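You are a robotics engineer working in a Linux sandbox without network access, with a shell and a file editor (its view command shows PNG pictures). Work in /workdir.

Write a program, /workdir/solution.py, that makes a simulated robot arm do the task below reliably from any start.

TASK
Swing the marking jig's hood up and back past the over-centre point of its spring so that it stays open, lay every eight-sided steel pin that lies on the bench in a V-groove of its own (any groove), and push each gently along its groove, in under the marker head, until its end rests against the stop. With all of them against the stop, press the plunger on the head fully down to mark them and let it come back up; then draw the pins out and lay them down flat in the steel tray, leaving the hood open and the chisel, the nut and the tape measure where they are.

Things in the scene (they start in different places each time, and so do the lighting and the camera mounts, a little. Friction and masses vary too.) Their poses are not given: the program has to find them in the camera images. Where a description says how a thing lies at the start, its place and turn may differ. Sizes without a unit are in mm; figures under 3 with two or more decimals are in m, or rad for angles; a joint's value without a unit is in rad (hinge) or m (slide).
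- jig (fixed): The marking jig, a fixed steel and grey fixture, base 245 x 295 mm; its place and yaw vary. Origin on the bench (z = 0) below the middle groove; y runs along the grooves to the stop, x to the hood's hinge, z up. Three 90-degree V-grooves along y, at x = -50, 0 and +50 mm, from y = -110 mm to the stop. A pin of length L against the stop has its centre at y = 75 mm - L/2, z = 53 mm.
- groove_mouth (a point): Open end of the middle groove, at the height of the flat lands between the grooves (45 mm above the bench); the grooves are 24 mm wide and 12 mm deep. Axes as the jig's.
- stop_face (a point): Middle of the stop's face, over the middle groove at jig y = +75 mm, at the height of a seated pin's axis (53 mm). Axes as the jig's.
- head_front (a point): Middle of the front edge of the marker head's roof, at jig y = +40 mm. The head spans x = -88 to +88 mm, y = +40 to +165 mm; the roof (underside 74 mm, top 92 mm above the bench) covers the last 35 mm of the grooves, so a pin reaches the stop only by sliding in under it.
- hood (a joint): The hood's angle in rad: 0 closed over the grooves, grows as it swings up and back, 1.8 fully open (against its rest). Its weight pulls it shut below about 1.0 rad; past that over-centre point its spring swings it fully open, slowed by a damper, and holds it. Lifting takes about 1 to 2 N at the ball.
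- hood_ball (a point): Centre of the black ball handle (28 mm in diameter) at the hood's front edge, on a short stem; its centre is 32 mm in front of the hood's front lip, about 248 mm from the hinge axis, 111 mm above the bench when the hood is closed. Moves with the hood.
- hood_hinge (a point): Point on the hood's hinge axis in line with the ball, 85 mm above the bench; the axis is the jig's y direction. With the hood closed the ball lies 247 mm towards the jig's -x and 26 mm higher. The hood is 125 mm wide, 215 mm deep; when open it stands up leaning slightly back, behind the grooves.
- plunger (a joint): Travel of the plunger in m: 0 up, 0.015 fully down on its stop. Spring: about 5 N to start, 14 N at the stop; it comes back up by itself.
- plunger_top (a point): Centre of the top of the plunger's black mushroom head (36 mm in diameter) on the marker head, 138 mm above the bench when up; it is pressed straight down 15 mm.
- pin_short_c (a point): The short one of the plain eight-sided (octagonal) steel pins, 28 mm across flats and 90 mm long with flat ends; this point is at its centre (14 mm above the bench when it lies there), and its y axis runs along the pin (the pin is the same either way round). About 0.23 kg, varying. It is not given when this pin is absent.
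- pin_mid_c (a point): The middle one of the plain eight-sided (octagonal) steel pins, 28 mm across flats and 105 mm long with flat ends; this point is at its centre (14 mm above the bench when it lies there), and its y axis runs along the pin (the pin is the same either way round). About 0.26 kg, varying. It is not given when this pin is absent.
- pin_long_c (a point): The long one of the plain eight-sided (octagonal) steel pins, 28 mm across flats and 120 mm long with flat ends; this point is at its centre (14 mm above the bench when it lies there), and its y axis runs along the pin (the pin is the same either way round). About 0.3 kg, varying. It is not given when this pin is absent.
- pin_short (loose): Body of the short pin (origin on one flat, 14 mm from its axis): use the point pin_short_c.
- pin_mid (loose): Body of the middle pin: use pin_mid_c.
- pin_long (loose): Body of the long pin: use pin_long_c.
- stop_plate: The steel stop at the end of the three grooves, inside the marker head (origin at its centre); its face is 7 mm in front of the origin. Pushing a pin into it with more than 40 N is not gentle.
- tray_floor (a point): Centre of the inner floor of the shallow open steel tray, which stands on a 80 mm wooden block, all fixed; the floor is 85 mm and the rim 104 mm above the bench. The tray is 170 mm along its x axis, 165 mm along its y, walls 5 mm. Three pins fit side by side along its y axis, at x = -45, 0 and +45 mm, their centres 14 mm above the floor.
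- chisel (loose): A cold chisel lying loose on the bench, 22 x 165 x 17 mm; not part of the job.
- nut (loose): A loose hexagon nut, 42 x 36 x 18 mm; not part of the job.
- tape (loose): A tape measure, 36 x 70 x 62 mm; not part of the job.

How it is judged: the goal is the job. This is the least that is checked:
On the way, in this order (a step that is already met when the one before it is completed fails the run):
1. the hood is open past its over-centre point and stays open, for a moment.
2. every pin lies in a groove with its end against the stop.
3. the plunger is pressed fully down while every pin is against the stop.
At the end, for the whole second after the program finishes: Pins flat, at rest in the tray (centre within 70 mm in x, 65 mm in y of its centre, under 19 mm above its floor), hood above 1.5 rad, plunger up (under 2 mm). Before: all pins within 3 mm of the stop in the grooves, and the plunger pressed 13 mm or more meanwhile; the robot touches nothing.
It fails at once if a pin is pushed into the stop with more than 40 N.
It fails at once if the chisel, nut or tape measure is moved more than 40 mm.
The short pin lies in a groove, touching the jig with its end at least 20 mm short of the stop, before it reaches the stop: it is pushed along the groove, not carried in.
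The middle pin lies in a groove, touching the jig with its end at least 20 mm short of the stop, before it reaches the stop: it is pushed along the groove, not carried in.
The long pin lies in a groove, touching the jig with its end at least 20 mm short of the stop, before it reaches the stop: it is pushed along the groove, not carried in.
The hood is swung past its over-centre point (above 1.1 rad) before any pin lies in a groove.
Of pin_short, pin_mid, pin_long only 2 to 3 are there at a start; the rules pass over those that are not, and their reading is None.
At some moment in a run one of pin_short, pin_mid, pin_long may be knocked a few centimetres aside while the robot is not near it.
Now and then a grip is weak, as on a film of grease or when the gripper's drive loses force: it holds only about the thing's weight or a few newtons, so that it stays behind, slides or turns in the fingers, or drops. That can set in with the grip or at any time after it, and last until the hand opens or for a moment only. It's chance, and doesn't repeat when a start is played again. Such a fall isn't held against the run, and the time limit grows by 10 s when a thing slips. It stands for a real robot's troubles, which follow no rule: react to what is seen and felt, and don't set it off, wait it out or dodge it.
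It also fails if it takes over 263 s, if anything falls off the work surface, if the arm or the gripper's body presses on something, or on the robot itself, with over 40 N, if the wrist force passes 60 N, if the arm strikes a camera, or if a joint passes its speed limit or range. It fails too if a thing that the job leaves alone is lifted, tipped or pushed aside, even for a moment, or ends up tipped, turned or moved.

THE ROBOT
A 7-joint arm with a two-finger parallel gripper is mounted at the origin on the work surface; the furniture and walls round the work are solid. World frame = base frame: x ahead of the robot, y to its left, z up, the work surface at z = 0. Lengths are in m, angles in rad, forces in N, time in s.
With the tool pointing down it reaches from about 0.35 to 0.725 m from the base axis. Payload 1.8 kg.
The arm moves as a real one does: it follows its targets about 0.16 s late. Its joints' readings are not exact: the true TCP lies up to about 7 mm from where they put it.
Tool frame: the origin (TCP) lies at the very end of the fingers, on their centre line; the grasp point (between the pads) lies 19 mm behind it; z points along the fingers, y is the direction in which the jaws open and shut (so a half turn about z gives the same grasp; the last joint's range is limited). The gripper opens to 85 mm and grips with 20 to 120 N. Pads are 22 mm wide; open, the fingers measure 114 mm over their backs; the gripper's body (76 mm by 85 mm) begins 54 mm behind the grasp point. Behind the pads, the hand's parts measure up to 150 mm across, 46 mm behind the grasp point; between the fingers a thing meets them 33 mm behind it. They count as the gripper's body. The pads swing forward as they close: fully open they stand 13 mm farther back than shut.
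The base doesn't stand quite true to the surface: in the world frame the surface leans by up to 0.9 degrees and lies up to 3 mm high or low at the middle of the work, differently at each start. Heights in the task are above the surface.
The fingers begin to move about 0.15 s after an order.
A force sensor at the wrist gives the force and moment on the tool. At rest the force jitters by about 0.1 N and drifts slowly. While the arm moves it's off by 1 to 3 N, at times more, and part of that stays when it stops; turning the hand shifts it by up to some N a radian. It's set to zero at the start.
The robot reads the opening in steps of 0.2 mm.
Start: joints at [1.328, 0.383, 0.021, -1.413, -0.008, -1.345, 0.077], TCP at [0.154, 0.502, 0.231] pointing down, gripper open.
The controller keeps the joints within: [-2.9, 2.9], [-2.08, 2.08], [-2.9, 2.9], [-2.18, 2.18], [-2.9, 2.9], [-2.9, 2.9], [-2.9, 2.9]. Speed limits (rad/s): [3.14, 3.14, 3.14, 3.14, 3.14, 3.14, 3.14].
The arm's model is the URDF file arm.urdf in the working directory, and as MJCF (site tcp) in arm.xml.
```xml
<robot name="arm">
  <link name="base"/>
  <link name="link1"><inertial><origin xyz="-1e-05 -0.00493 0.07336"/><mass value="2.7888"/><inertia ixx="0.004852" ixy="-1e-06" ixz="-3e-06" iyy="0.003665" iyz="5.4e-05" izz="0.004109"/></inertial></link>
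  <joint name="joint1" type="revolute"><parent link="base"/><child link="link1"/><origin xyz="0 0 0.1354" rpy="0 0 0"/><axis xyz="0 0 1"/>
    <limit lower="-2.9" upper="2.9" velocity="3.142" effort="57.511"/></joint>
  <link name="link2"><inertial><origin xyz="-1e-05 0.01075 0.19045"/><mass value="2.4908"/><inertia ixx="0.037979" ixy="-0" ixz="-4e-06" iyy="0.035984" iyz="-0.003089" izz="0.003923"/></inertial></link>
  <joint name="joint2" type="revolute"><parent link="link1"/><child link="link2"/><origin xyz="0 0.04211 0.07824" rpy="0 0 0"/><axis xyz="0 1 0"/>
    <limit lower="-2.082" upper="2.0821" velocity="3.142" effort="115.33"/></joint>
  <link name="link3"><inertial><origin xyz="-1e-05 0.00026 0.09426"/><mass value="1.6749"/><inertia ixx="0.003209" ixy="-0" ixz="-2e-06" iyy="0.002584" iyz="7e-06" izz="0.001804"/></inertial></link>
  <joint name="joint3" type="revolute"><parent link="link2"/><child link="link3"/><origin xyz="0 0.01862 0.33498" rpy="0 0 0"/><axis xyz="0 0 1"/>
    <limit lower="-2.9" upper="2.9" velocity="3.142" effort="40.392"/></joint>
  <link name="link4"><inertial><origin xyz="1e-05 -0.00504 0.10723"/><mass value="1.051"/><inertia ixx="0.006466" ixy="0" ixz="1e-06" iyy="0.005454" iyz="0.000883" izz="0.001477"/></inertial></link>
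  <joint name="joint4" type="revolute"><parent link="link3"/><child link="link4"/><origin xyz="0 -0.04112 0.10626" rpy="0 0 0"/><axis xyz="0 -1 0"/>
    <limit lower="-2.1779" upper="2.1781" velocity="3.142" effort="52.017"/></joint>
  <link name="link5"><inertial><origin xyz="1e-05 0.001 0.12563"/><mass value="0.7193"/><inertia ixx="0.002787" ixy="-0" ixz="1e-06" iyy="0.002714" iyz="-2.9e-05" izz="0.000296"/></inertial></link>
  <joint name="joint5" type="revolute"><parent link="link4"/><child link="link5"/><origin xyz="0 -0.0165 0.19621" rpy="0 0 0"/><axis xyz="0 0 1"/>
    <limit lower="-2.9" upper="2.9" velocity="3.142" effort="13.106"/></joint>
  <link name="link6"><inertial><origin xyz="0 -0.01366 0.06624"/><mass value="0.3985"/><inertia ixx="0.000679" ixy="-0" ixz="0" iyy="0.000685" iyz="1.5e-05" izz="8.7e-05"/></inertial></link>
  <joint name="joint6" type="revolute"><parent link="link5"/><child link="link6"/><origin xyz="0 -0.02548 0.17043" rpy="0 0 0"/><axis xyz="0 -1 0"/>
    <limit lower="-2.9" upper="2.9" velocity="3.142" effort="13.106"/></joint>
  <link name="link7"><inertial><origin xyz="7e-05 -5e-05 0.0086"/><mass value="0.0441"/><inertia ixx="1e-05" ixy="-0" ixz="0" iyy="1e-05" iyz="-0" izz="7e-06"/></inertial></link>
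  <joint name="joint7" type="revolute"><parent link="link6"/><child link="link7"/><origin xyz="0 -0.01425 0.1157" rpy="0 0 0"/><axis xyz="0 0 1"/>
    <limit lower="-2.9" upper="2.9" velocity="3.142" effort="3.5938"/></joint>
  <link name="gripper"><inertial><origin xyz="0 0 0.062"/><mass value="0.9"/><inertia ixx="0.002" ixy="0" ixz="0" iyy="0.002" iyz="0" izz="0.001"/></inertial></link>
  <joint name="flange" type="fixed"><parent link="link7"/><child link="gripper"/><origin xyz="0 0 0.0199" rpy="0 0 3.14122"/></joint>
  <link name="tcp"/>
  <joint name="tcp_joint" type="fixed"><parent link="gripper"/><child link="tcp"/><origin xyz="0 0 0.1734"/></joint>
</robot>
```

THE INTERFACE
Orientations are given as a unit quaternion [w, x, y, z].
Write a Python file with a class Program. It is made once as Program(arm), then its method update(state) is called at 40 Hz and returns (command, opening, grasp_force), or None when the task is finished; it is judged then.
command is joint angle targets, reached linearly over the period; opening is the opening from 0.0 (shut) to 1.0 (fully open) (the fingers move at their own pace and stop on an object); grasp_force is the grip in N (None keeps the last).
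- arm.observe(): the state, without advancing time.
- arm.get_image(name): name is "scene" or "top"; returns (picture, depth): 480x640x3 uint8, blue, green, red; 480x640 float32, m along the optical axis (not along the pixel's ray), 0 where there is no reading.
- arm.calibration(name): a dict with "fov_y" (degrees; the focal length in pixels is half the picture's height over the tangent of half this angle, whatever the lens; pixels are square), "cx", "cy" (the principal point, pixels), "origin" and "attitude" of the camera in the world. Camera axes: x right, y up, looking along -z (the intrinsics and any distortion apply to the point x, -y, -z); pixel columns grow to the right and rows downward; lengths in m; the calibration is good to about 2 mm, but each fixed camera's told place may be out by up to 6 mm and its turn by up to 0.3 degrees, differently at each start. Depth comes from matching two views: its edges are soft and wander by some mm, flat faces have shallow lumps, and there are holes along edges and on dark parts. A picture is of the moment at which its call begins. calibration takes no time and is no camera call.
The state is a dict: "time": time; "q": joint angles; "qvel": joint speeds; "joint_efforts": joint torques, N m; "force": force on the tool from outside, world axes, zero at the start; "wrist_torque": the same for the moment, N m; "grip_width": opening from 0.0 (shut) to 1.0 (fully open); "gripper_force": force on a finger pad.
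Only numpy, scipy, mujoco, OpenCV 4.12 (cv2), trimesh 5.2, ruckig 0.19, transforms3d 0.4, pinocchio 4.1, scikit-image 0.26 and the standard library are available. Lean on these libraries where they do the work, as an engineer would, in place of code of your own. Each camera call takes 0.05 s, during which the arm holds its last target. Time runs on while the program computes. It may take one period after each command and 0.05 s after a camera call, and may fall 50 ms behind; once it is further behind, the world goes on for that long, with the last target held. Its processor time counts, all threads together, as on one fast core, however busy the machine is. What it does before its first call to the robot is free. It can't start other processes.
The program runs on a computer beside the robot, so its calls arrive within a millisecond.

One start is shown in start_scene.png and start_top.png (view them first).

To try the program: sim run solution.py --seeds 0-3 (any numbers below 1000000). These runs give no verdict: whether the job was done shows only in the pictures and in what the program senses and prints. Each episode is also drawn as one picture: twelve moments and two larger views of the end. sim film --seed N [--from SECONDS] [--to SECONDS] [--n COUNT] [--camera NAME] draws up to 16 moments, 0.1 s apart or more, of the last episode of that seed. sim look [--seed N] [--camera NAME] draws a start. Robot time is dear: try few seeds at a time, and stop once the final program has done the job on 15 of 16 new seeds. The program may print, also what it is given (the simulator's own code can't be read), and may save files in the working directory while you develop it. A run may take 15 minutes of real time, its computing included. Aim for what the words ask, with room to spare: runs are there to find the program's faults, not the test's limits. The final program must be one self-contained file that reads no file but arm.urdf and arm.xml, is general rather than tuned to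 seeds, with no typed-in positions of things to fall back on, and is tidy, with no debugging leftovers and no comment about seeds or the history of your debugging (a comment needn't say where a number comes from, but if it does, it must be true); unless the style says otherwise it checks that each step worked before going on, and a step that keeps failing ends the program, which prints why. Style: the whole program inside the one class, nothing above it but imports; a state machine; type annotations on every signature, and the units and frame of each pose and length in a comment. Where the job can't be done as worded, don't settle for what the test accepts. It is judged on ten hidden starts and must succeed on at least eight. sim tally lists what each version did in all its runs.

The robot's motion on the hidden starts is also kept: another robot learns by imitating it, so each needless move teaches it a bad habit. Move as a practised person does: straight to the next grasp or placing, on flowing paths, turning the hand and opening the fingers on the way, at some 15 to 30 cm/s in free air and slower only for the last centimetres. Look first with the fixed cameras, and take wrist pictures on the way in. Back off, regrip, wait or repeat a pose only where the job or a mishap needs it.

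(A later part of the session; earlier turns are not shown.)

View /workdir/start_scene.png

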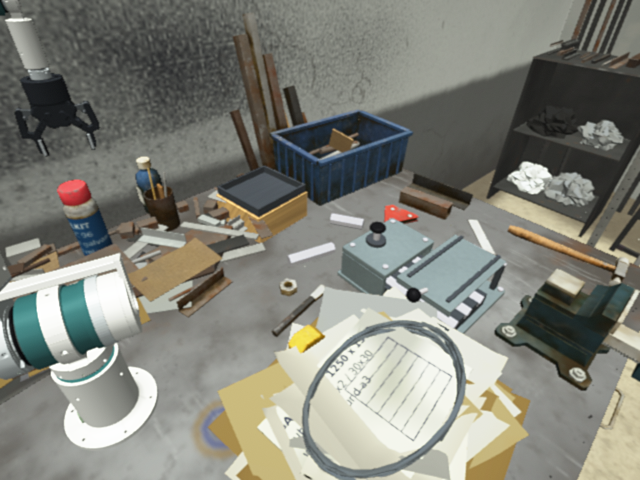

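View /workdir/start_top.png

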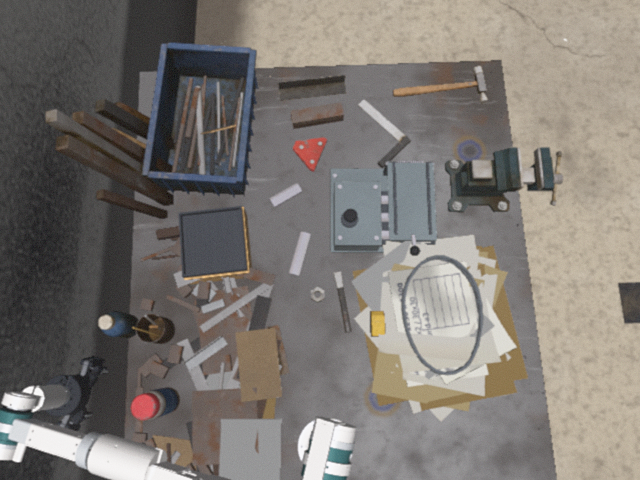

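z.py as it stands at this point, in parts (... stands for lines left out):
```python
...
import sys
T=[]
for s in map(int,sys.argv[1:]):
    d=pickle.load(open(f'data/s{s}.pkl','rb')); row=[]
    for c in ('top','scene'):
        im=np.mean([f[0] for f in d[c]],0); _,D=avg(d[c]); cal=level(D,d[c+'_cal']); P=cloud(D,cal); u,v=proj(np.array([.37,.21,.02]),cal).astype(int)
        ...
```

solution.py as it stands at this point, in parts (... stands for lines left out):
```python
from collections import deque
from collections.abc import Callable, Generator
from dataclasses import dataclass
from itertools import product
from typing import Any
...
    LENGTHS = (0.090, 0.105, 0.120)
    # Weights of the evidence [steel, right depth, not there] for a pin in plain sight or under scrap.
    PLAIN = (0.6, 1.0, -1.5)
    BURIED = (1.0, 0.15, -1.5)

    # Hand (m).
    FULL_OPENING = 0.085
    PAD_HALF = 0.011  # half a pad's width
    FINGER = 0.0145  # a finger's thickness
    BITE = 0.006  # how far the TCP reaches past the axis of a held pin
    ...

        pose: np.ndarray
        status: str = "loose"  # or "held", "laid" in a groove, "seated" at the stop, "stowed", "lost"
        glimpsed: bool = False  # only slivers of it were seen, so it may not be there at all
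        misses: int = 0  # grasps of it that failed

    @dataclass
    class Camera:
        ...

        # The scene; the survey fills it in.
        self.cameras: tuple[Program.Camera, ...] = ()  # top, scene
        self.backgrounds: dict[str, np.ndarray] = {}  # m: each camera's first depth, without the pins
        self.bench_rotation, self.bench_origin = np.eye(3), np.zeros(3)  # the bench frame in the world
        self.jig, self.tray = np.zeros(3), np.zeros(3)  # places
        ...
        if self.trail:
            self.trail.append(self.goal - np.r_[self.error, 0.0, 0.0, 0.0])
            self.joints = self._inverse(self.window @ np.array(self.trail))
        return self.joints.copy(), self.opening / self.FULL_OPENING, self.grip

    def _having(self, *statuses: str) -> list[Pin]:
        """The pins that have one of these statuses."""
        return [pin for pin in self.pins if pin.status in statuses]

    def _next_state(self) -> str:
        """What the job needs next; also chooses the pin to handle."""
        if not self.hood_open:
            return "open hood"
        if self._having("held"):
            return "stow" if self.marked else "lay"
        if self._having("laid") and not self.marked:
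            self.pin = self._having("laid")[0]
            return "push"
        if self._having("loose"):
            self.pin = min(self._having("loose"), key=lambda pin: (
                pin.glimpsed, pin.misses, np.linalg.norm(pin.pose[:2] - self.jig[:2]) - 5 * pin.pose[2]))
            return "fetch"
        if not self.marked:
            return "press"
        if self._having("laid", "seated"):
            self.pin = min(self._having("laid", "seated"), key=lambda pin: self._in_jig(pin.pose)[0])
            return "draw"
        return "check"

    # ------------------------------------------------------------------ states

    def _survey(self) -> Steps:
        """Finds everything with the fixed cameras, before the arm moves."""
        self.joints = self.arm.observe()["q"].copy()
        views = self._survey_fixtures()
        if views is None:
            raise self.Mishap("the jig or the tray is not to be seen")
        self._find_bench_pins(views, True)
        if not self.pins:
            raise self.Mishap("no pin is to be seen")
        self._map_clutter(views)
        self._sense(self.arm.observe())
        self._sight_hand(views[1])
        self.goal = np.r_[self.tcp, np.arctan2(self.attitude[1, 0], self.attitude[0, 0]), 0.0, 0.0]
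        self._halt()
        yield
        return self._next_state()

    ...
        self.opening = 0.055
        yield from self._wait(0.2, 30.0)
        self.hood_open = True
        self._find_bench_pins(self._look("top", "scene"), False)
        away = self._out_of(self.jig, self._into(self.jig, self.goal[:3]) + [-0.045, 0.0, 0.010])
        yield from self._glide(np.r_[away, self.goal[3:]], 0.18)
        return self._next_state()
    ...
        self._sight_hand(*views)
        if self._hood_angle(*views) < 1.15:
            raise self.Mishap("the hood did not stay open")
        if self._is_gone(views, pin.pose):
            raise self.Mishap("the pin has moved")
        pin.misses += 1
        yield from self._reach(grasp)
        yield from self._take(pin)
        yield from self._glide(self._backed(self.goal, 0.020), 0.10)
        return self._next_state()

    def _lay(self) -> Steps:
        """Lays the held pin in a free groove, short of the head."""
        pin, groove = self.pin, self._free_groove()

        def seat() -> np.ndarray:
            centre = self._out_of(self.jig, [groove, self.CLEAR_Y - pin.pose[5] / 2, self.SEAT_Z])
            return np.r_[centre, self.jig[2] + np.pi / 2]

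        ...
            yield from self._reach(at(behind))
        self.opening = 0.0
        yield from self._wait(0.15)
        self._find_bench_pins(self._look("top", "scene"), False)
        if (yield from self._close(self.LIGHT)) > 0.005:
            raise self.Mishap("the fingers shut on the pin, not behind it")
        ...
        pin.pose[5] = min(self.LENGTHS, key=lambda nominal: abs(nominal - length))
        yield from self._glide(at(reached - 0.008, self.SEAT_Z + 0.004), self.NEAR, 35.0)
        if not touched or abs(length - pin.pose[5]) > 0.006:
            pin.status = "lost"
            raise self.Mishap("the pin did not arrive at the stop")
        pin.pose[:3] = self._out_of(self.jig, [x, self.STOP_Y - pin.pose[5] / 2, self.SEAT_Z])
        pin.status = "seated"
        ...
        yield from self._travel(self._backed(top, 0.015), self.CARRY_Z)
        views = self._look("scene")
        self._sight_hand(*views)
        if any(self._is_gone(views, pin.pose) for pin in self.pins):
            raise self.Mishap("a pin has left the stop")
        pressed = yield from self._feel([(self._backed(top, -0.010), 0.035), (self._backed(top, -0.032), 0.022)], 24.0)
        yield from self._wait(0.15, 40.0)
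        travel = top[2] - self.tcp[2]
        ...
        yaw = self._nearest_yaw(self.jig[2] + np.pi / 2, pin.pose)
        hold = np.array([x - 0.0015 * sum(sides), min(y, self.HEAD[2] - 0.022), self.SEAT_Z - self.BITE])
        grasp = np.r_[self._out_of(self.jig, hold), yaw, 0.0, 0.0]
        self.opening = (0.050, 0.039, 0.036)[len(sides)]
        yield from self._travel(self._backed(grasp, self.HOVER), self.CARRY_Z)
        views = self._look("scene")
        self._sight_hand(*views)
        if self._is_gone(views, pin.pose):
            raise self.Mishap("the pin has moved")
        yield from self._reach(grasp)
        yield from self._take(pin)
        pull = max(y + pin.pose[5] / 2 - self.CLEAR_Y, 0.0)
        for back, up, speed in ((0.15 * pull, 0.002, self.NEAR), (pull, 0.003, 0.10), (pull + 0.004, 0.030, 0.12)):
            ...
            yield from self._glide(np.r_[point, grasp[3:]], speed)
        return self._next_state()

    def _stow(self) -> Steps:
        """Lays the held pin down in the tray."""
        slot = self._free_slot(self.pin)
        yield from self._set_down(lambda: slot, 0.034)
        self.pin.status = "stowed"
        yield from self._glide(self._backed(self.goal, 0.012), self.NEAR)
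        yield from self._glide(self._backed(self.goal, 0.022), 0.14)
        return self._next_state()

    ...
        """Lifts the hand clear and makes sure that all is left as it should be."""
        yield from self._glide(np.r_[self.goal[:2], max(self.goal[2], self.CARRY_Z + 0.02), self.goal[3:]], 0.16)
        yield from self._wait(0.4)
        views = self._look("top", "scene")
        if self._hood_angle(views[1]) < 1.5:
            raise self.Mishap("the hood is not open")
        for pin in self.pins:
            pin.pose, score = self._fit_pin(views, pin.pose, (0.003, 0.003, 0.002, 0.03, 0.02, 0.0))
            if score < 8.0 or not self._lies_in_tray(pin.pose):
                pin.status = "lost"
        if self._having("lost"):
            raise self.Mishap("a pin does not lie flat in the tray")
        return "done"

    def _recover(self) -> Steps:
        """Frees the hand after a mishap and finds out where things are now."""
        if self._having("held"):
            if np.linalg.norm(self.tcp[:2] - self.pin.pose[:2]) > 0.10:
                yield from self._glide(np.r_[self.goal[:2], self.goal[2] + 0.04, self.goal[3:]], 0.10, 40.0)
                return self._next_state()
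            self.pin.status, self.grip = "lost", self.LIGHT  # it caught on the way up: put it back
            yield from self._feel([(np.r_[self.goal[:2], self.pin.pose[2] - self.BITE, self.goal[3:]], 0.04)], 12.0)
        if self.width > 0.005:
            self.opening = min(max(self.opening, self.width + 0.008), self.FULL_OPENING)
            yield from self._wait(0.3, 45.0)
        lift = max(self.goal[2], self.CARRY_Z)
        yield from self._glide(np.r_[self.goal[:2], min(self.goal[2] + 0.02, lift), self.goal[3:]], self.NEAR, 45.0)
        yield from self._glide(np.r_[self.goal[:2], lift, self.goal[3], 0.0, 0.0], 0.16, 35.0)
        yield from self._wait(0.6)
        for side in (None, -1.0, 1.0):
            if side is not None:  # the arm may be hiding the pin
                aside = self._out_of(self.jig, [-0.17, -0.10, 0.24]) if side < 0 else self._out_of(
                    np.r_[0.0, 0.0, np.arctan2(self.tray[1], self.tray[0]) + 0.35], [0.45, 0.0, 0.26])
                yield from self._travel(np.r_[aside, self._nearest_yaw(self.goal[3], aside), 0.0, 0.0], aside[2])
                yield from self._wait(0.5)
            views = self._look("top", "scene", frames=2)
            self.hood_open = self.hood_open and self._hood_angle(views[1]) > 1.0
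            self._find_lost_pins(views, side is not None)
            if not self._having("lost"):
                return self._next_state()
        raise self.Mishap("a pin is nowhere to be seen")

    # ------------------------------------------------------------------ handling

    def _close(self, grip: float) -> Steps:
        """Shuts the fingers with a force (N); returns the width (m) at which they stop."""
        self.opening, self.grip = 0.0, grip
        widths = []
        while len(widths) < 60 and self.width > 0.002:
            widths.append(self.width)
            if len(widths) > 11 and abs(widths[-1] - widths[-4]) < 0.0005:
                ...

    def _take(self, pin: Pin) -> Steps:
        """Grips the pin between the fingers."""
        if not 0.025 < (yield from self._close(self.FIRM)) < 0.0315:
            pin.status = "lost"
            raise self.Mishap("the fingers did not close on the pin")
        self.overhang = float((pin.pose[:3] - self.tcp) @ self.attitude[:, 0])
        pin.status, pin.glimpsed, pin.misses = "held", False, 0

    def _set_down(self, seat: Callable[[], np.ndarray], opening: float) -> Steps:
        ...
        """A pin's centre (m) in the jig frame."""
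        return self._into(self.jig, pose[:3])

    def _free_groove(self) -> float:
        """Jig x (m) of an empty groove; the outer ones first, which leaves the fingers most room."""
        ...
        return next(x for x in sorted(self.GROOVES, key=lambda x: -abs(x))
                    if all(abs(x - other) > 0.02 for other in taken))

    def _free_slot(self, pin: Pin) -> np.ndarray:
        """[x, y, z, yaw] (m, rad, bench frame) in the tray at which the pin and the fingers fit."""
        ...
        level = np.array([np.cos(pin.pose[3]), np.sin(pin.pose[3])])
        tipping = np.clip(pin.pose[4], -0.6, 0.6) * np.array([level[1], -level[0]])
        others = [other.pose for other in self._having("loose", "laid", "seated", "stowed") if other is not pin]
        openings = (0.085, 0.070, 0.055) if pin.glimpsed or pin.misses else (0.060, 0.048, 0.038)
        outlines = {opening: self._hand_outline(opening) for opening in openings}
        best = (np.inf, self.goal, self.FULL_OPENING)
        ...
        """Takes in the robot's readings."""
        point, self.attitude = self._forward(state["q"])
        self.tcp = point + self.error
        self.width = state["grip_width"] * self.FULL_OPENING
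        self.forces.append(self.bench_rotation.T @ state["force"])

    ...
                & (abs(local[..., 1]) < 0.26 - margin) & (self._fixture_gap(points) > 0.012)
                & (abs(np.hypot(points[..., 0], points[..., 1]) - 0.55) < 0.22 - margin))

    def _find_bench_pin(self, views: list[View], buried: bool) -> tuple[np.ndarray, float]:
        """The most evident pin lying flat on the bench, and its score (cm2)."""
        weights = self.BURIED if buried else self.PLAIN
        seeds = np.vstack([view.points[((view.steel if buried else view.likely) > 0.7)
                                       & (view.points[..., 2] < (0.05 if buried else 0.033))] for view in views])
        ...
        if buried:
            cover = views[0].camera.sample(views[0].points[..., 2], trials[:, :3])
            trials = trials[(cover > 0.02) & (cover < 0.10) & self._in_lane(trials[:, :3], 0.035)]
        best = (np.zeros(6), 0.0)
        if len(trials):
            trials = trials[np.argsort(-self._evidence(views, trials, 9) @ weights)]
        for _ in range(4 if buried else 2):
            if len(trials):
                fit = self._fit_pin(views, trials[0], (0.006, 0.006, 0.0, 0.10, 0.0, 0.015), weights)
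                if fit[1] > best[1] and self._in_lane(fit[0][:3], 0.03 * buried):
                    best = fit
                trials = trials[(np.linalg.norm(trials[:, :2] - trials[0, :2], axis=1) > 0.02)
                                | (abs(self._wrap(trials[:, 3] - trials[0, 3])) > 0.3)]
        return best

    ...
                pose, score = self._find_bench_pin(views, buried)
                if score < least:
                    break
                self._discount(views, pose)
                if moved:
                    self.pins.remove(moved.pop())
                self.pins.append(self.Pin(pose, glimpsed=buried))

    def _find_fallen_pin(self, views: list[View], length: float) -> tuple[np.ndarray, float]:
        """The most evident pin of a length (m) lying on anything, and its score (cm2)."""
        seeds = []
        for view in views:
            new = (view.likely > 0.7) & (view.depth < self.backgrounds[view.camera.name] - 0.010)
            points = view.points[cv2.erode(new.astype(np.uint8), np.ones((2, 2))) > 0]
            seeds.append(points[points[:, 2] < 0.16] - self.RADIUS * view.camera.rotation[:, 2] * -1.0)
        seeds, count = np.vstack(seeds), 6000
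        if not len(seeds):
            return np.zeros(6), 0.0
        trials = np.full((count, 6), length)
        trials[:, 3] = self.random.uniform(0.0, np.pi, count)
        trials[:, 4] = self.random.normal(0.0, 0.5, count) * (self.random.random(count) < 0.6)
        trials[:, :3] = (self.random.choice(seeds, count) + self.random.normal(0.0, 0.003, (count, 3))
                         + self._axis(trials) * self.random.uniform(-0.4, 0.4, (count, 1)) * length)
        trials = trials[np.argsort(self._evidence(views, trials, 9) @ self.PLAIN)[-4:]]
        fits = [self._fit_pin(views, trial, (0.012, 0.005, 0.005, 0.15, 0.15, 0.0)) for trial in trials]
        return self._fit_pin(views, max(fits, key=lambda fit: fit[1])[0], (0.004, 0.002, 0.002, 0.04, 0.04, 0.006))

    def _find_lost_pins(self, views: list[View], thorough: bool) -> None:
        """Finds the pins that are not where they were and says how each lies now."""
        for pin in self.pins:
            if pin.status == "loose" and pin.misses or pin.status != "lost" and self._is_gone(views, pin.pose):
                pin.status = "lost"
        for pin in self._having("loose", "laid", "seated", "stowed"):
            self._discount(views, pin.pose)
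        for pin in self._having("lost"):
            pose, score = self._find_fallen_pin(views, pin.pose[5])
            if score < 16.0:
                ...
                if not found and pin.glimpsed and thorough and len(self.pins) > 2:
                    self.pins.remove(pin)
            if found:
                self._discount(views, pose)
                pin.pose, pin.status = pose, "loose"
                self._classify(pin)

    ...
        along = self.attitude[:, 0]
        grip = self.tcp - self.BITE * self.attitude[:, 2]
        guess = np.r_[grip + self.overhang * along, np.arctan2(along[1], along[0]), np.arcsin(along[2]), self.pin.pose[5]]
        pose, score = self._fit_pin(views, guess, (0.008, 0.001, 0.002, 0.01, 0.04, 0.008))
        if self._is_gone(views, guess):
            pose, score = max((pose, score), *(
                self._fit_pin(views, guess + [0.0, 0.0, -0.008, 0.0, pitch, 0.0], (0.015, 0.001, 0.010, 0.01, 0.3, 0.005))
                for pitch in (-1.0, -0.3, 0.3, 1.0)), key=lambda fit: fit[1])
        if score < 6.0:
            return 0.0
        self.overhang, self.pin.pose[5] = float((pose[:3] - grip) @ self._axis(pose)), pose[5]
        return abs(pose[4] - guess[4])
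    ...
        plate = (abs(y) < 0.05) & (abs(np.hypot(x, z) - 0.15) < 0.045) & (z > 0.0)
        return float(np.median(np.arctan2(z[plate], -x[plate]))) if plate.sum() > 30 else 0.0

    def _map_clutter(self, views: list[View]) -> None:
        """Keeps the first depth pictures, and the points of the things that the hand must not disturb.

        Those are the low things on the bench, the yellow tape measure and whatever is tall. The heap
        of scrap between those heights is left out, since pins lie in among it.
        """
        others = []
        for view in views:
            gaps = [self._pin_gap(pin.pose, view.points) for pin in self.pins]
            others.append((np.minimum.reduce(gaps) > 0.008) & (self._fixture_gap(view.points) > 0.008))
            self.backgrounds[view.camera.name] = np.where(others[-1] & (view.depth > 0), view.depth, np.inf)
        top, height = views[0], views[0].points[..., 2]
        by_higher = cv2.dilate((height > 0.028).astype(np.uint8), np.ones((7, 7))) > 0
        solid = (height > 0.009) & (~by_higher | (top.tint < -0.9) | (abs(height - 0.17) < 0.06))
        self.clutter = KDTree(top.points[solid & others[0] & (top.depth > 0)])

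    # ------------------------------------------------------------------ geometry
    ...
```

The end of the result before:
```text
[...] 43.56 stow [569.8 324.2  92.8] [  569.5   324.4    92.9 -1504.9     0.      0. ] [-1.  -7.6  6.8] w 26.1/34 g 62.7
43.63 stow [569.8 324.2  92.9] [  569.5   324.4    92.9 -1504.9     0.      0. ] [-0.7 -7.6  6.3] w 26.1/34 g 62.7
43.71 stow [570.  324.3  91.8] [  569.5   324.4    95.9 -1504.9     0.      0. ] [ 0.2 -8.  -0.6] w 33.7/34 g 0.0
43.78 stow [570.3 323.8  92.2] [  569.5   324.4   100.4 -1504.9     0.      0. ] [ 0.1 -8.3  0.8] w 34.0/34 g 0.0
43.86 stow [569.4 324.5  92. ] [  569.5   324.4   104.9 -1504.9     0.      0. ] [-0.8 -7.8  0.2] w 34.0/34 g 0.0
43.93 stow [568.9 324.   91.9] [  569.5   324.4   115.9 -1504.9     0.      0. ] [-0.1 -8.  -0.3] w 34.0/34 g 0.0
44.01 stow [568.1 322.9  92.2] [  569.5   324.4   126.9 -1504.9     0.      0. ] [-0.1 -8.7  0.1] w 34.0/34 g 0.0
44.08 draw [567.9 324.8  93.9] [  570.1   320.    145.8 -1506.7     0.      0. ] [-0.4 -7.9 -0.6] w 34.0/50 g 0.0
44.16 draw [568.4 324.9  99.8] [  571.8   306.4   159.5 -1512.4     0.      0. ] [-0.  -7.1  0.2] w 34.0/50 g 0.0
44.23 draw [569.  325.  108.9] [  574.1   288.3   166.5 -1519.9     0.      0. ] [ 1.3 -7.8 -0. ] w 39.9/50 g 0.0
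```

```bash
cd /workdir; sim film --seed 0 --from 42.6 --to 45 --n 4 --camera top;  sim film --seed 0 --from 51.6 --to 53.1 --n 4 --camera scene; python -c "
import cv2,glob
for f in glob.glob('pics/part*'): print(f,cv2.imread(f).shape)"
```

View /workdir/pics/part_0_0.png

```text
picture: /workdir/pics/part_1_0.png
picture: /workdir/pics/part_2_0.png
pics/part_0_0.png (900, 1200, 3)
pics/part_1_0.png (900, 1200, 3)
pics/part_2_0.png (900, 1200, 3)
```

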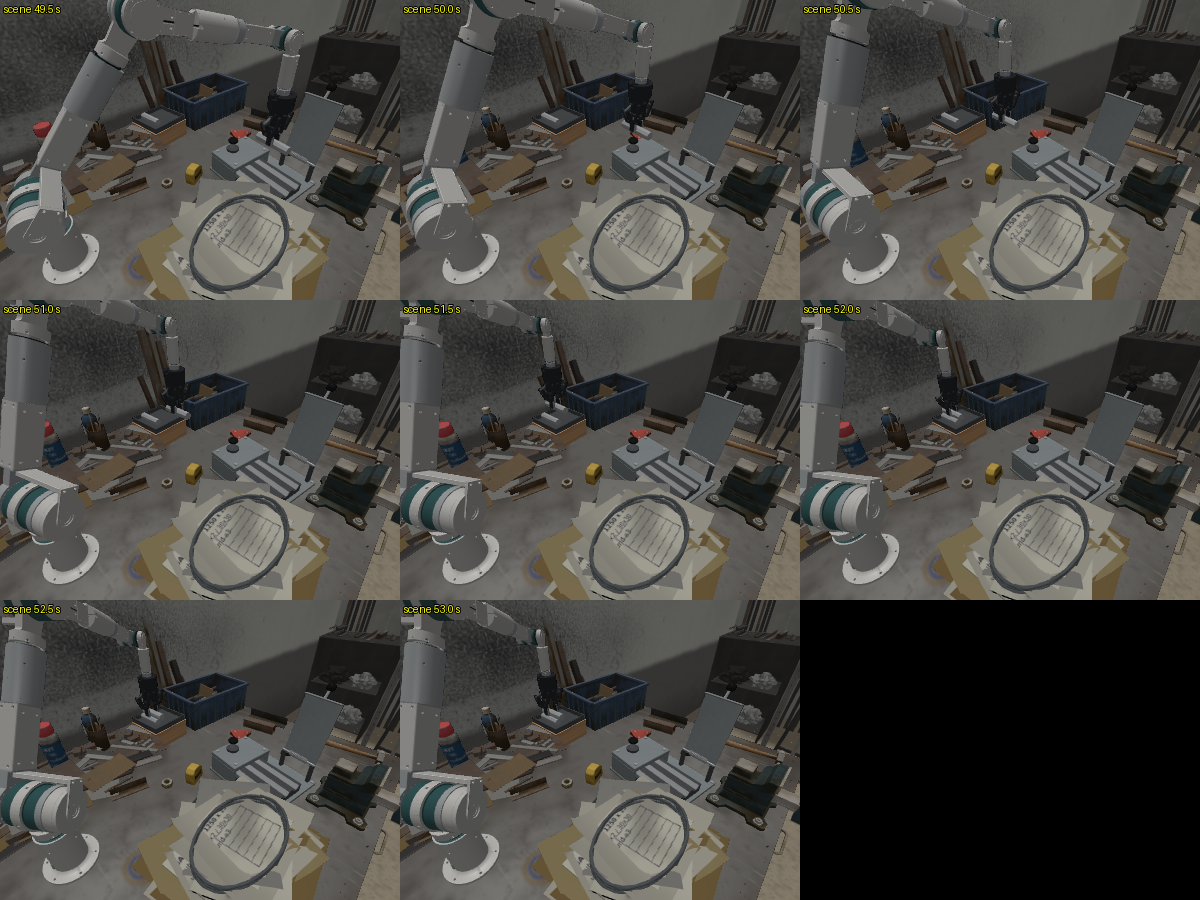

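```bash
cd /workdir; sim film --seed 0 --from 44.2 --to 49.7 --n 12 --camera scene
```

View /workdir/pics/part_3_0.png

```text
picture: /workdir/pics/part_3_0.png
```

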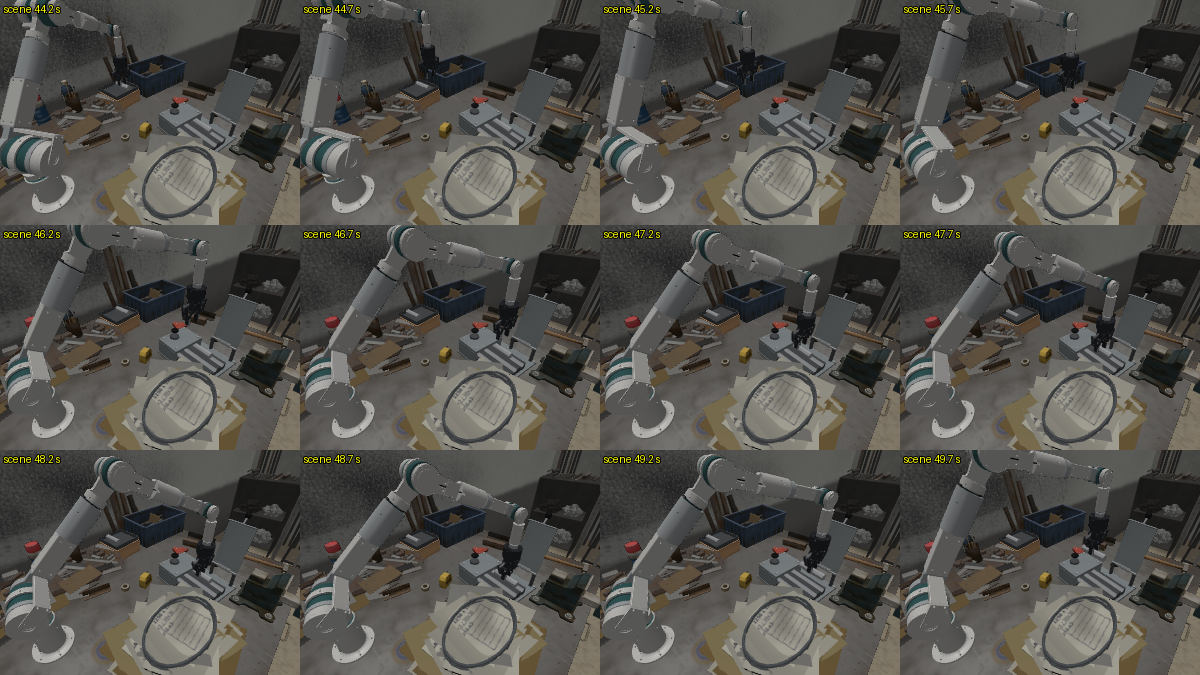

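```bash
cd /workdir; cat > ed.py <<'E'
class Ed:
    def __init__(s): s.s=open('solution.py').read()
    def rep(s,a,b):
        assert s.s.count(a)==1,(s.s.count(a),a); s.s=s.s.replace(a,b)
    def fn(s,name,new):
        import re
        a=s.s.index('    def %s('%name); m=re.search(r'\n\n    (def |@|# ---)',s.s[a:]); b=a+m.start() if m else len(s.s)
        s.s=s.s[:a]+new.strip('\n')+s.s[b:]
    def save(s): open('solution.py','w').write(s.s)
E
python - <<'E'
from ed import Ed
e=Ed()
e.rep("from dataclasses import dataclass","from dataclasses import dataclass, field, replace")
e.rep('''        glimpsed: bool = False  # only slivers of it were seen, so it may not be there at all
        misses: int = 0  # grasps of it that failed
''','''        buried: bool = False  # only slivers of it show through the scrap
        certain: bool = True  # it has been seen plainly or felt
        misses: list[np.ndarray] = field(default_factory=list)  # poses at which grasping it failed
''')
e.rep("    PAD_HALF =","    SLACK = 0.0018  # at a pin's width the pads stand this much wider than the opening reads\n    PAD_HALF =")
e.rep("        return self.joints.copy(), self.opening / self.FULL_OPENING, self.grip","        return self.joints.copy(), max(self.opening - self.SLACK, 0.0) / self.FULL_OPENING, self.grip")
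e.rep('''state["grip_width"] * self.FULL_OPENING''','''state["grip_width"] * self.FULL_OPENING + self.SLACK''')
e.rep("self.width > 0.002:","self.width > 0.004:")
e.rep("0.025 < (yield from self._close(self.FIRM)) < 0.0315","0.026 < (yield from self._close(self.FIRM)) < 0.032")
e.rep("each camera's first depth, without the pins","each camera's first depth picture")
e.fn('_next_state','''
    def _next_state(self) -> str:
        """What the job needs next; also chooses the pin to handle."""
        if not self.hood_open:
            return "open hood"
        if self._having("held"):
            return "stow" if self.marked and not self._tray_blocker() else "lay"
        if self._having("lost"):
            return "recover"
        if self._having("laid") and not self.marked:
            self.pin = self._having("laid")[0]
            return "push"
        loose = self._having("loose") or self._tray_blocker()
        if loose:
            self.pin = min(loose, key=lambda pin: (
                -round(pin.pose[2], 2), pin.buried, len(pin.misses), np.linalg.norm(pin.pose[:2] - self.jig[:2])))
            return "fetch"
        if not self.marked:
            return "press"
        if self._having("laid", "seated"):
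            self.pin = min(self._having("laid", "seated"), key=lambda pin: self._in_jig(pin.pose)[0])
            return "draw"
        return "check"
''')
e.rep("self._find_bench_pins(views, True)","self._find_new_pins(views, False)\n        self._find_new_pins(views, True)")
e.rep('''        self._find_bench_pins(self._look("top", "scene"), False)
        away''','''        self._follow_up(self._look("top", "scene"))
        away''')
e.rep('''        self._find_bench_pins(self._look("top", "scene"), False)
''','''        views = self._look("top", "scene")
        self._follow_up(views, pin)
        if not self._having("loose", "lost"):
            self._find_new_pins(views, False)
''')
e.rep('''        if self._is_gone(views, pin.pose):
            raise self.Mishap("the pin has moved")
        pin.misses += 1
''','''        if pin in self._follow_up(views):
            return self._next_state()
        pin.status = "lost"  # until the fingers have it
        pin.misses.append(pin.pose.copy())
''')
e.fn('_lay','''
    def _lay(self) -> Steps:
        """Lays the held pin in a free groove, short of the head."""
        yield from self._set_down(self._groove_seat, "laid", 0.036)
        return self._next_state()
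''')
e.fn('_stow','''
    def _stow(self) -> Steps:
        """Lays the held pin down in the tray."""
        if (yield from self._set_down(self._tray_seat, "stowed", 0.033)):
            yield from self._follow([(self._backed(self.goal, 0.012), self.NEAR), (self._backed(self.goal, 0.036), 0.14)])
        return self._next_state()
''')
e.rep('''        if any(self._is_gone(views, pin.pose) for pin in self.pins):
            raise self.Mishap("a pin has left the stop")
''','''        if self._follow_up(views):
            return self._next_state()
''')
e.rep("0.022)], 24.0)","0.022)], 22.0)")
e.rep('''        if self._is_gone(views, pin.pose):
            raise self.Mishap("the pin has moved")
        yield from self._reach(grasp)
        yield from self._take(pin)
''','''        if self._follow_up(views) and (pin.status != "seated" or self._next_state() != "draw" or self.pin is not pin):
            return self._next_state()
        pin.status = "lost"  # until the fingers have it
        yield from self._reach(grasp)
        yield from self._take(pin)
''')
e.rep("self.opening = (0.050, 0.039, 0.036)[len(sides)]","self.opening = (0.050, 0.039, 0.036)[min(len(sides), 2)]")
e.fn('_recover','''
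    def _recover(self) -> Steps:
        """Frees the hand after a mishap and finds out where things are now."""
        if self._having("held"):
            if np.linalg.norm(self.tcp[:2] - self.pin.pose[:2]) > 0.10:
                yield from self._glide(np.r_[self.goal[:2], self.goal[2] + 0.04, self.goal[3:]], 0.10, 40.0)
                return self._next_state()
            self.pin.status, self.grip = "lost", self.LIGHT  # it caught on the way up: put it back
            yield from self._feel([(np.r_[self.goal[:2], self.pin.pose[2] - self.BITE, self.goal[3:]], 0.04)], 12.0)
        if self.opening < self.width - 0.003 and self.width > 0.022:
            self.opening = min(self.width + 0.008, self.FULL_OPENING)
            yield from self._wait(0.3, 45.0)
        lift = max(self.goal[2], self.CARRY_Z)
        yield from self._follow([(np.r_[self.goal[:2], min(self.goal[2] + 0.02, lift), self.goal[3:]], self.NEAR),
                                 (np.r_[self.goal[:2], lift, self.goal[3], 0.0, 0.0], 0.18)], 42.0)
        for _ in range(8):  # until things have come to rest, a hood that got away included
            yield from self._wait(0.6)
            angle = self._hood_angle(*self._look("scene"))
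            if not 0.2 < angle < 1.3:
                break
        self.hood_open = angle > 1.15
        beyond_tray = np.r_[0.0, 0.0, np.arctan2(self.tray[1], self.tray[0]) + 0.35]
        asides = [self._out_of(self.jig, [-0.15, -0.16, 0.24]), self._out_of(beyond_tray, [0.45, 0.0, 0.26])]
        if np.linalg.norm(self.tcp[:2] - self.jig[:2]) < 0.22:
            asides.reverse()
        for aside in [None, *asides]:
            if aside is not None:  # the arm may be hiding the pin
                yield from self._travel(np.r_[aside, self._nearest_yaw(self.goal[3], aside), 0.0, 0.0], aside[2])
                yield from self._wait(0.5)
            self._follow_up(self._look("top", "scene", frames=2), anywhere=aside is not None)
            if not self._having("lost"):
                return self._next_state()
        raise self.Mishap("a pin is nowhere to be seen")
''')
e.rep('''            pin.status = "lost"
            raise self.Mishap("the fingers did not close on the pin")''','''            raise self.Mishap("the fingers did not close on the pin")''')
e.rep('''pin.status, pin.glimpsed, pin.misses = "held", False, 0''','''pin.status, pin.buried, pin.certain, pin.misses = "held", False, True, []''')
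e.fn('_set_down','''
    def _set_down(self, find_seat: Callable[[], np.ndarray], status: str, opening: float) -> Steps:
        """Carries the held pin to a seat, lowers it on to it and opens the fingers to `opening` (m).

        A seat is [x, y, z, yaw] of the pin's centre, bench frame. Returns whether the pin was let go.
        """
        pin, seat = self.pin, find_seat()

        def hand() -> np.ndarray:
            yaw = self._nearest_yaw(seat[3], seat)
            point = seat[:3] - [self.overhang * np.cos(yaw), self.overhang * np.sin(yaw), self.BITE]
            return np.r_[point, yaw, 0.0, 0.0]

        planned = hand()
        yield from self._travel(self._backed(planned, self.HOVER), self.CARRY_Z)
        views = self._look("scene")
        self._sight_hand(*views)
        tipped = self._see_held_pin(views) > 0.15
        if self._follow_up(views):
            return False
        seat = find_seat()
        target = hand()
        if np.linalg.norm(target - planned) > 0.006:
            yield from self._glide(self._backed(target, self.HOVER), self.NEAR)
        if tipped:  # a light grip lets the surface level it again
            self.grip = self.LIGHT
        path = [(self._backed(target, 0.003), self.NEAR), (self._backed(target, -0.010), self.CREEP)]
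        touched = yield from self._feel(path, 16.0, soft=(target[2] + 0.003, 5.0))
        level = touched and abs(self.tcp[2] - target[2]) < 0.005
        pin.pose[:5], pin.status = np.r_[seat, 0.0], status if level else "lost"
        self.opening, self.grip = opening, self.LIGHT
        for _ in range(30):
            yield
            if self.width > 0.031:
                break
        if not level:
            raise self.Mishap("the pin did not come to rest where it should")
        return True
''')
e.fn('_free_groove','''
    def _groove_seat(self) -> np.ndarray:
        """A seat for the held pin in an empty groove; the outer ones first, which leaves the fingers most room."""
        along = self.CLEAR_Y - self.pin.pose[5] / 2
        others = [other.pose for other in self._having("laid", "seated", "loose")]
        seats = []
        for x in sorted(self.GROOVES, key=lambda x: -abs(x)):
            groove = self._out_of(self.jig, [(x, y, self.SEAT_Z) for y in np.linspace(-0.11, self.STOP_Y, 20)])
            room = min([0.02] + [self._pin_gap(other, groove).min() for other in others])
            seats.append((room, np.r_[self._out_of(self.jig, [x, along, self.SEAT_Z]), self.jig[2] + np.pi / 2]))
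        return max(seats, key=lambda seat: seat[0])[1]
''')
e.fn('_free_slot','''
    def _tray_slot(self, length: float, others: list[np.ndarray]) -> tuple[float, np.ndarray]:
        """The room (m, up to 1 mm) for a pin of a length (m) and the fingers among other pins, and its seat."""
        along_y = self.tray[2] + np.pi / 2
        usual = (0.046, -0.046, 0.0) if len(self.pins) > 2 else (0.030, -0.030)  # m, tray x
        other_ways = product([along_y, *(other[3] for other in others), self.tray[2]],
                             sorted(np.linspace(-0.048, 0.048, 25), key=abs, reverse=True))
        outline = np.array([*product(np.linspace(-0.5, 0.5, 9) * length, (-self.RADIUS, self.RADIUS), (0.0,)),
                            *product((-0.02, 0.0, 0.02), np.array([-1, 1]) * (self.RADIUS + self.FINGER), (0.0,))])
        height, best = self.TRAY_FLOOR + self.RADIUS, (-np.inf, np.zeros(4))
        for yaw, across in [*product([along_y], usual), *other_ways]:
            place = np.r_[self.tray[:2] + across * np.array([np.sin(yaw), -np.cos(yaw)]), yaw]
            points = self._out_of(place, outline + [0.0, 0.0, height])
            room = min([0.001, self._fixture_gap(points).min()] + [self._pin_gap(o, points).min() + 0.001 for o in others])
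            best = max(best, (room, np.r_[place[:2], height, yaw]), key=lambda slot: slot[0])
            if room == 0.001:
                break
        return best

    def _tray_seat(self) -> np.ndarray:
        """A seat for the held pin in the tray."""
        return self._tray_slot(self.pin.pose[5], [pin.pose for pin in self._having("stowed")])[1]

    def _tray_blocker(self) -> list[Pin]:
        """A pin in the tray, if there is one, that must be laid anew to make room for those to come."""
        stowed = self._having("stowed")

        def all_fit(staying: list[Program.Pin]) -> bool:
            poses = [pin.pose for pin in staying]
            for pin in self.pins:
                if pin not in staying:
                    room, seat = self._tray_slot(pin.pose[5], poses)
                    poses.append(np.r_[seat, 0.0, pin.pose[5]])
                    if room < -0.001:
                        return False
            return True

        if not stowed or all_fit(stowed):
            return []
        movable = [pin for pin in stowed if len(pin.misses) < 2]
        return ([pin for pin in movable if all_fit([other for other in stowed if other is not pin])] or movable)[:1]
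''')
e.rep("if pin.glimpsed or pin.misses else","if pin.buried or pin.misses else")
e.rep('''def _find_bench_pin(self, views: list[View], buried: bool) -> tuple[np.ndarray, float]:
        """The most evident pin lying flat on the bench, and its score (cm2)."""
''','''def _find_bench_pin(self, views: list[View], buried: bool, ruled_out: Any = ()) -> tuple[np.ndarray, float]:
        """The most evident pin lying flat on the bench, unlike the poses ruled out, and its score (cm2)."""

        def unlike(poses: np.ndarray, other: np.ndarray) -> np.ndarray:
            return ((np.linalg.norm(poses[..., :2] - other[:2], axis=-1) > 0.02)
                    | (abs(self._wrap(poses[..., 3] - other[3])) > 0.3))

''')
e.rep("        best = (np.zeros(6), 0.0)\n","        for pose in ruled_out:\n            trials = trials[unlike(trials, pose)]\n        best = (np.zeros(6), 0.0)\n")
e.rep('''if fit[1] > best[1] and self._in_lane(fit[0][:3], 0.03 * buried):''','''if (fit[1] > best[1] and self._in_lane(fit[0][:3], 0.03 * buried)
                        and all(unlike(fit[0], pose) for pose in ruled_out)):''')
e.rep('''trials = trials[(np.linalg.norm(trials[:, :2] - trials[0, :2], axis=1) > 0.02)
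                                | (abs(self._wrap(trials[:, 3] - trials[0, 3])) > 0.3)]''','trials = trials[unlike(trials, trials[0])]')
e.fn('_find_bench_pins','''
    def _has_slid(self, views: list[View], pose: np.ndarray) -> bool:
        """Whether a pin that was at the stop now shows its rear end farther back."""
        backs = np.arange(0.0, 0.06, 0.003)
        poses = np.tile(pose, (len(backs), 1))
        poses[:, :2] += backs[:, None] * [np.sin(self.jig[2]), -np.cos(self.jig[2])]
        poses[:, :2] += backs[:, None] * [np.sin(self.jig[2]), -np.cos(self.jig[2])] * -0.5
        poses[:, 5] += backs  # drawn out at the rear only, since the front is hidden anyway
        scores = self._evidence(views, poses, 48) @ self.PLAIN
        return backs[np.argmax(scores)] > 0.007 and scores.max() > scores[0] + 2.0

    def _find_new_pins(self, views: list[View], buried: bool) -> None:
        """Adds the pins on the bench that are not known yet."""
        while len(self.pins) < len(self.LENGTHS):
            pose, score = self._find_bench_pin(views, buried)
            if score < (self.GLIMPSE if buried else 22.0):
                break
            self._discount(views, pose)
            self.pins.append(self.Pin(pose, buried=buried, certain=not buried))
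''')
e.rep("    BURIED = (1.0, 0.15, -1.5)\n","    BURIED = (1.0, 0.15, -1.5)\n    GLIMPSE = 2.0  # cm2: the least score for which a buried pin is felt for\n")
e.fn('_find_fallen_pin','''
    def _find_fallen_pin(self, views: list[View], length: float) -> tuple[np.ndarray, float]:
        """The most evident pin of a length (m) where the scene has changed, and its score (cm2)."""
        changes, seeds, count = [], [], 6000
        for view in views:
            changed = (abs(view.depth - self.backgrounds[view.camera.name]) > 0.009).astype(np.uint8)
            changed = cv2.dilate(cv2.erode(changed, np.ones((3, 3))), np.ones((5, 5)))
            changes.append(replace(view, loose=view.loose * changed, steel=view.steel * changed,
                                   likely=view.likely * changed))
            points = view.points[(changes[-1].likely > 0.7) & (view.points[..., 2] < 0.16)]
            seeds.append(points + 0.8 * self.RADIUS * view.camera.rotation[:, 2])
        seeds = np.vstack(seeds)
        if not len(seeds):
            return np.zeros(6), 0.0
        trials = np.full((count, 6), length)
        trials[:, 3] = self.random.uniform(0.0, np.pi, count)
        trials[:, 4] = self.random.normal(0.0, 0.5, count) * (self.random.random(count) < 0.6)
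        trials[:, :3] = (self.random.choice(seeds, count) + self.random.normal(0.0, 0.003, (count, 3))
                         + self._axis(trials) * self.random.uniform(-0.4, 0.4, (count, 1)) * length)
        trials = trials[np.argsort(self._evidence(changes, trials, 9) @ self.PLAIN)[-4:]]
        pose, score = max((self._fit_pin(changes, trial, (0.012, 0.005, 0.005, 0.15, 0.15, 0.0)) for trial in trials),
                          key=lambda fit: fit[1])
        return self._fit_pin(views, pose, (0.004, 0.002, 0.002, 0.04, 0.04, 0.0))[0], score
''')
e.fn('_find_lost_pins','''
    def _follow_up(self, views: list[View], trusted: Pin | None = None, anywhere: bool = False) -> list[Pin]:
        """Checks that the pins are where they were, seeks those that are not, and returns the ones that moved.

        A pin that may have gone under the scrap is sought near its last place, or else `anywhere`.
        """
        resting = self._having("loose", "laid", "seated", "stowed")
        moved = [pin for pin in resting if pin is not trusted and (
            self._is_gone(views, pin.pose) or pin.status == "seated" and self._has_slid(views, pin.pose))]
        for pin in resting:
            if pin in moved:
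                pin.status = "lost"
            else:
                self._discount(views, pin.pose)
        for pin in self._having("lost") if len(views) > 1 else moved:
            pose, score = self._find_fallen_pin(views, pin.pose[5])
            if score < 16.0:
                pose, score = self._find_bench_pin(views, False)
            plain = score >= 16.0
            if not plain:
                if len(views) < 2:
                    continue
                pose, score = self._find_bench_pin(views, True, pin.misses)
                if score < self.GLIMPSE or not anywhere and np.linalg.norm(pose[:2] - pin.pose[:2]) > 0.12:
                    score = 0.0
                if not pin.certain and len(self.pins) > 2 and (not score or len(pin.misses) > 2):
                    self.pins.remove(pin)
                    continue
            if score:
                self._discount(views, pose)
                pin.pose, pin.status, pin.buried, pin.certain = pose, "loose", not plain, pin.certain or plain
                self._classify(pin)
        return moved
''')
e.rep("        pose, score = self._fit_pin(views, guess, (0.008, 0.001, 0.002, 0.01, 0.04, 0.008))","        unsure = 0.0 if self.marked else 0.008  # m: its length is known once it has been at the stop\n        pose, score = self._fit_pin(views, guess, (0.008, 0.001, 0.002, 0.01, 0.04, unsure))")
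e.rep("0.01, 0.3, 0.005))","0.01, 0.3, unsure))")
e.rep("        if score < 6.0:\n","        self._discount(views, pose)\n        if score < 6.0:\n")
e.fn('_map_clutter','''
    def _map_clutter(self, views: list[View]) -> None:
        """Keeps the first depth pictures, and the points of the things that the hand must not disturb.

        Those are the low things on the bench, the yellow tape measure and whatever is tall. The heap
        of scrap between those heights is left out, since pins lie in among it.
        """
        self.backgrounds = {view.camera.name: view.depth for view in views}
        top, height = views[0], views[0].points[..., 2]
        by_higher = cv2.dilate((height > 0.028).astype(np.uint8), np.ones((7, 7))) > 0
        solid = (height > 0.009) & (~by_higher | (top.tint < -0.9) | (abs(height - 0.17) < 0.06))
        points = top.points[solid & (top.depth > 0)]
        gaps = [self._fixture_gap(points)] + [self._pin_gap(pin.pose, points) for pin in self.pins]
        self.clutter = KDTree(points[np.minimum.reduce(gaps) > 0.008])
''')
e.rep('''        poses[:, :2] += backs[:, None] * [np.sin(self.jig[2]), -np.cos(self.jig[2])]
        poses[:, :2] += backs[:, None] * [np.sin(self.jig[2]), -np.cos(self.jig[2])] * -0.5
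''','''        poses[:, :2] += backs[:, None] / 2 * [np.sin(self.jig[2]), -np.cos(self.jig[2])]
''')
e.save()
E
cat > off2.py <<'E'
import sys,time,pickle,numpy as np,cv2
from solution import Program
np.set_printoptions(precision=1,suppress=True,linewidth=170)
class Arm:
    def __init__(s,d): s.d=d; s.k=0
    def get_image(s,c): s.k+=1; return s.d[c][s.k%4]
    def calibration(s,c): return s.d[c+'_cal']
    def observe(s): return s.d['st']
def clock(f):
    t=time.process_time(); r=f(); return r,round((time.process_time()-t)*1e3)
for s in range(int(sys.argv[1]),int(sys.argv[2])):
    p=Program(Arm(pickle.load(open(f'data/s{s}.pkl','rb')))); _,t0=clock(lambda:p.update(p.arm.d['st'])); p.hood_open=True; o=''
    for q in p.pins:
        (g,w),t=clock(lambda:p._plan_grasp(q)); pts=g[:3]+p._hand_outline(w)@p._rotation(g).T
        sol=p._fixture_gap(pts).min(); cl=min(p.clutter.query(pts)[0].min(),*[p._pin_gap(r.pose,pts).min() for r in p.pins if r is not q])
        sh=np.linalg.norm((g-q.pose)[:2])
        if sh>.001 or w not in(.06,.085) or min(sol,cl)<.006 or q.buried: o+=f'\n     {q.pose[[0,1,3]]*1e3} {"B" if q.buried else ""} shift {sh*1e3:.0f} lean {np.linalg.norm(g[4:]):.2f} w {w} solid {sol*1e3:.0f} clutter {cl*1e3:.0f} t {t}'
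    V,t1=clock(lambda:p._look('scene')); _,t2=clock(lambda:p._fit_pin(V,p.pins[0].pose,(.008,.001,.002,.01,.04,.008))); m,t3=clock(lambda:p._follow_up(V))
    T=p._look('top')[0]; P=T.points[(T.depth>0)&(T.points[...,2]>.055)]; P=P[p._into(p.jig,P)[:,1]<-.125]
    from scipy.spatial import KDTree
    g=np.r_[p._out_of(p.jig,[.05,-.118,.053]),p.jig[2]+np.pi/2,0,0]; vise=KDTree(P).query(g[:3]+p._hand_outline(.036)@p._rotation(g).T)[0].min()
    if o or s%10==0 or vise<.015 or m: print(s,len(p.pins),p.error*1e3,'t',t0,t1,t2,t3,'vise %.0f'%(vise*1e3),'MOVED' if m else '',o)
E
export OMP_NUM_THREADS=1; for k in 0 20 40 60; do python off2.py $k $((k+20)) > o$k.log 2>&1 & done; wait; cat o0.log o20.log o40.log o60.log
```

```text
0 2 [-0.4  0.4 -2.5] t 849 20 19 5 vise 21  
2 3 [-2.7  1.7 -3.4] t 838 19 19 7 vise 35  
     [ 381.5  214.5 1623.5] B shift 0 lean 0.00 w 0.085 solid 5 clutter 74 t 4
3 3 [-6.3  0.3 -2.9] t 744 20 19 7 vise 32  
     [ 678.3  165.8 2758.2]  shift 0 lean 0.00 w 0.06 solid 115 clutter 5 t 6
6 3 [-5.8  1.8 -6. ] t 1242 26 44 15 vise 29  
     [ 368.6  218.1 1553.4] B shift 0 lean 0.00 w 0.085 solid 8 clutter 67 t 7
7 3 [-2.8  4.2 -5.3] t 1162 21 28 9 vise 50  
     [ 355.9  213.4 2864.1] B shift 12 lean 0.00 w 0.085 solid 8 clutter 55 t 9
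10 2 [-2.1  5.  -3. ] t 1360 26 38 8 vise 43  
13 2 [-1.4  6.  -3.7] t 898 21 19 4 vise 59  
     [ 615.4  220.5 2443.7]  shift 0 lean 0.00 w 0.06 solid 33 clutter 5 t 4
14 3 [-6.5  5.9 -2.6] t 889 22 27 8 vise 38  
     [ 610.5  177.4 3007.1]  shift 1 lean 0.25 w 0.048 solid 10 clutter 28 t 17
20 3 [-3.8 -1.5 -4.7] t 824 22 20 7 vise 42  
28 3 [-4.7  7.1 -5.9] t 792 19 20 8 vise 46  
     [ 399.5  165.9 2919.8]  shift 1 lean 0.25 w 0.038 solid 9 clutter 49 t 19
30 3 [-3.5  2.5 -5.6] t 761 18 19 7 vise 37  
     [581.6  55.2 490.9]  shift 0 lean 0.00 w 0.06 solid 6 clutter 5 t 6
32 3 [-3.9  7.6 -3.5] t 1198 19 20 7 vise 57  
     [366.6 291.2 982.4] B shift 12 lean 0.00 w 0.085 solid 10 clutter 26 t 7
40 2 [-4.7 -1.2 -5.5] t 996 22 19 5 vise 42  
41 3 [-4.7  4.4 -3.4] t 701 24 31 10 vise 45  
     [ 496.9  168.7 3186.8]  shift 1 lean 0.25 w 0.038 solid 6 clutter 20 t 25
46 3 [-2.4  0.2 -5.9] t 713 19 20 7 vise 20  
     [ 623.3   38.3 2566.9]  shift 0 lean 0.00 w 0.048 solid 13 clutter 7 t 5
50 3 [-6.2  0.6 -5.2] t 993 24 30 10 vise 76  
59 3 [-4.4 -1.9 -4.2] t 586 18 18 6 vise 48  
     [ 571.4  133.1 2933.7]  shift 0 lean 0.00 w 0.048 solid 6 clutter 54 t 4
60 2 [ 0.3  3.  -4.7] t 843 19 20 5 vise 74  
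     [ 465.7  133.3 2847.3]  shift 0 lean 0.00 w 0.06 solid 5 clutter 25 t 4
63 3 [-4.3 -2.9 -3.5] t 1013 23 33 11 vise 67  
     [ 662.9   98.7 1224.5]  shift 0 lean 0.00 w 0.048 solid 43 clutter 9 t 6
66 3 [-7.2  1.6 -3. ] t 820 22 34 12 vise 48  
     [ 527.7  152.6 2511.1]  shift 0 lean 0.00 w 0.06 solid 5 clutter 11 t 8
67 3 [-6.7  2.6 -6.9] t 1007 19 23 8 vise 24  
     [ 665.8  141.8 1802.2]  shift 0 lean 0.00 w 0.048 solid 40 clutter 11 t 5
     [ 624.2   61.7 1876.9]  shift 0 lean 0.00 w 0.048 solid 52 clutter 8 t 5
68 3 [ 0.6  5.1 -4.8] t 1301 25 36 12 vise 57  
     [ 600.6  177.6 2907.8]  shift 1 lean 0.25 w 0.048 solid 10 clutter 29 t 27
     [ 396.2  212.7 1451. ] B shift 0 lean 0.00 w 0.085 solid 8 clutter 67 t 6
70 2 [-2.8  5.1  1.1] t 943 22 29 6 vise 61  
72 3 [-2.9 -0.9 -4.5] t 882 22 23 7 vise 67  
     [ 378.4  210.  2846.4] B shift 0 lean 0.00 w 0.085 solid 31 clutter 35 t 3
75 2 [-2.   1.8 -1.4] t 741 17 19 4 vise 29  
     [ 459.9  158.2 2343.2]  shift 0 lean 0.00 w 0.06 solid 5 clutter 66 t 4
77 2 [-5.5  6.1 -1.3] t 686 18 18 4 vise 35  
     [ 713.9   39.2 3139.2]  shift 0 lean 0.00 w 0.048 solid 7 clutter 33 t 4
79 3 [-3.8  4.8 -3.7] t 606 17 19 7 vise 6
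```

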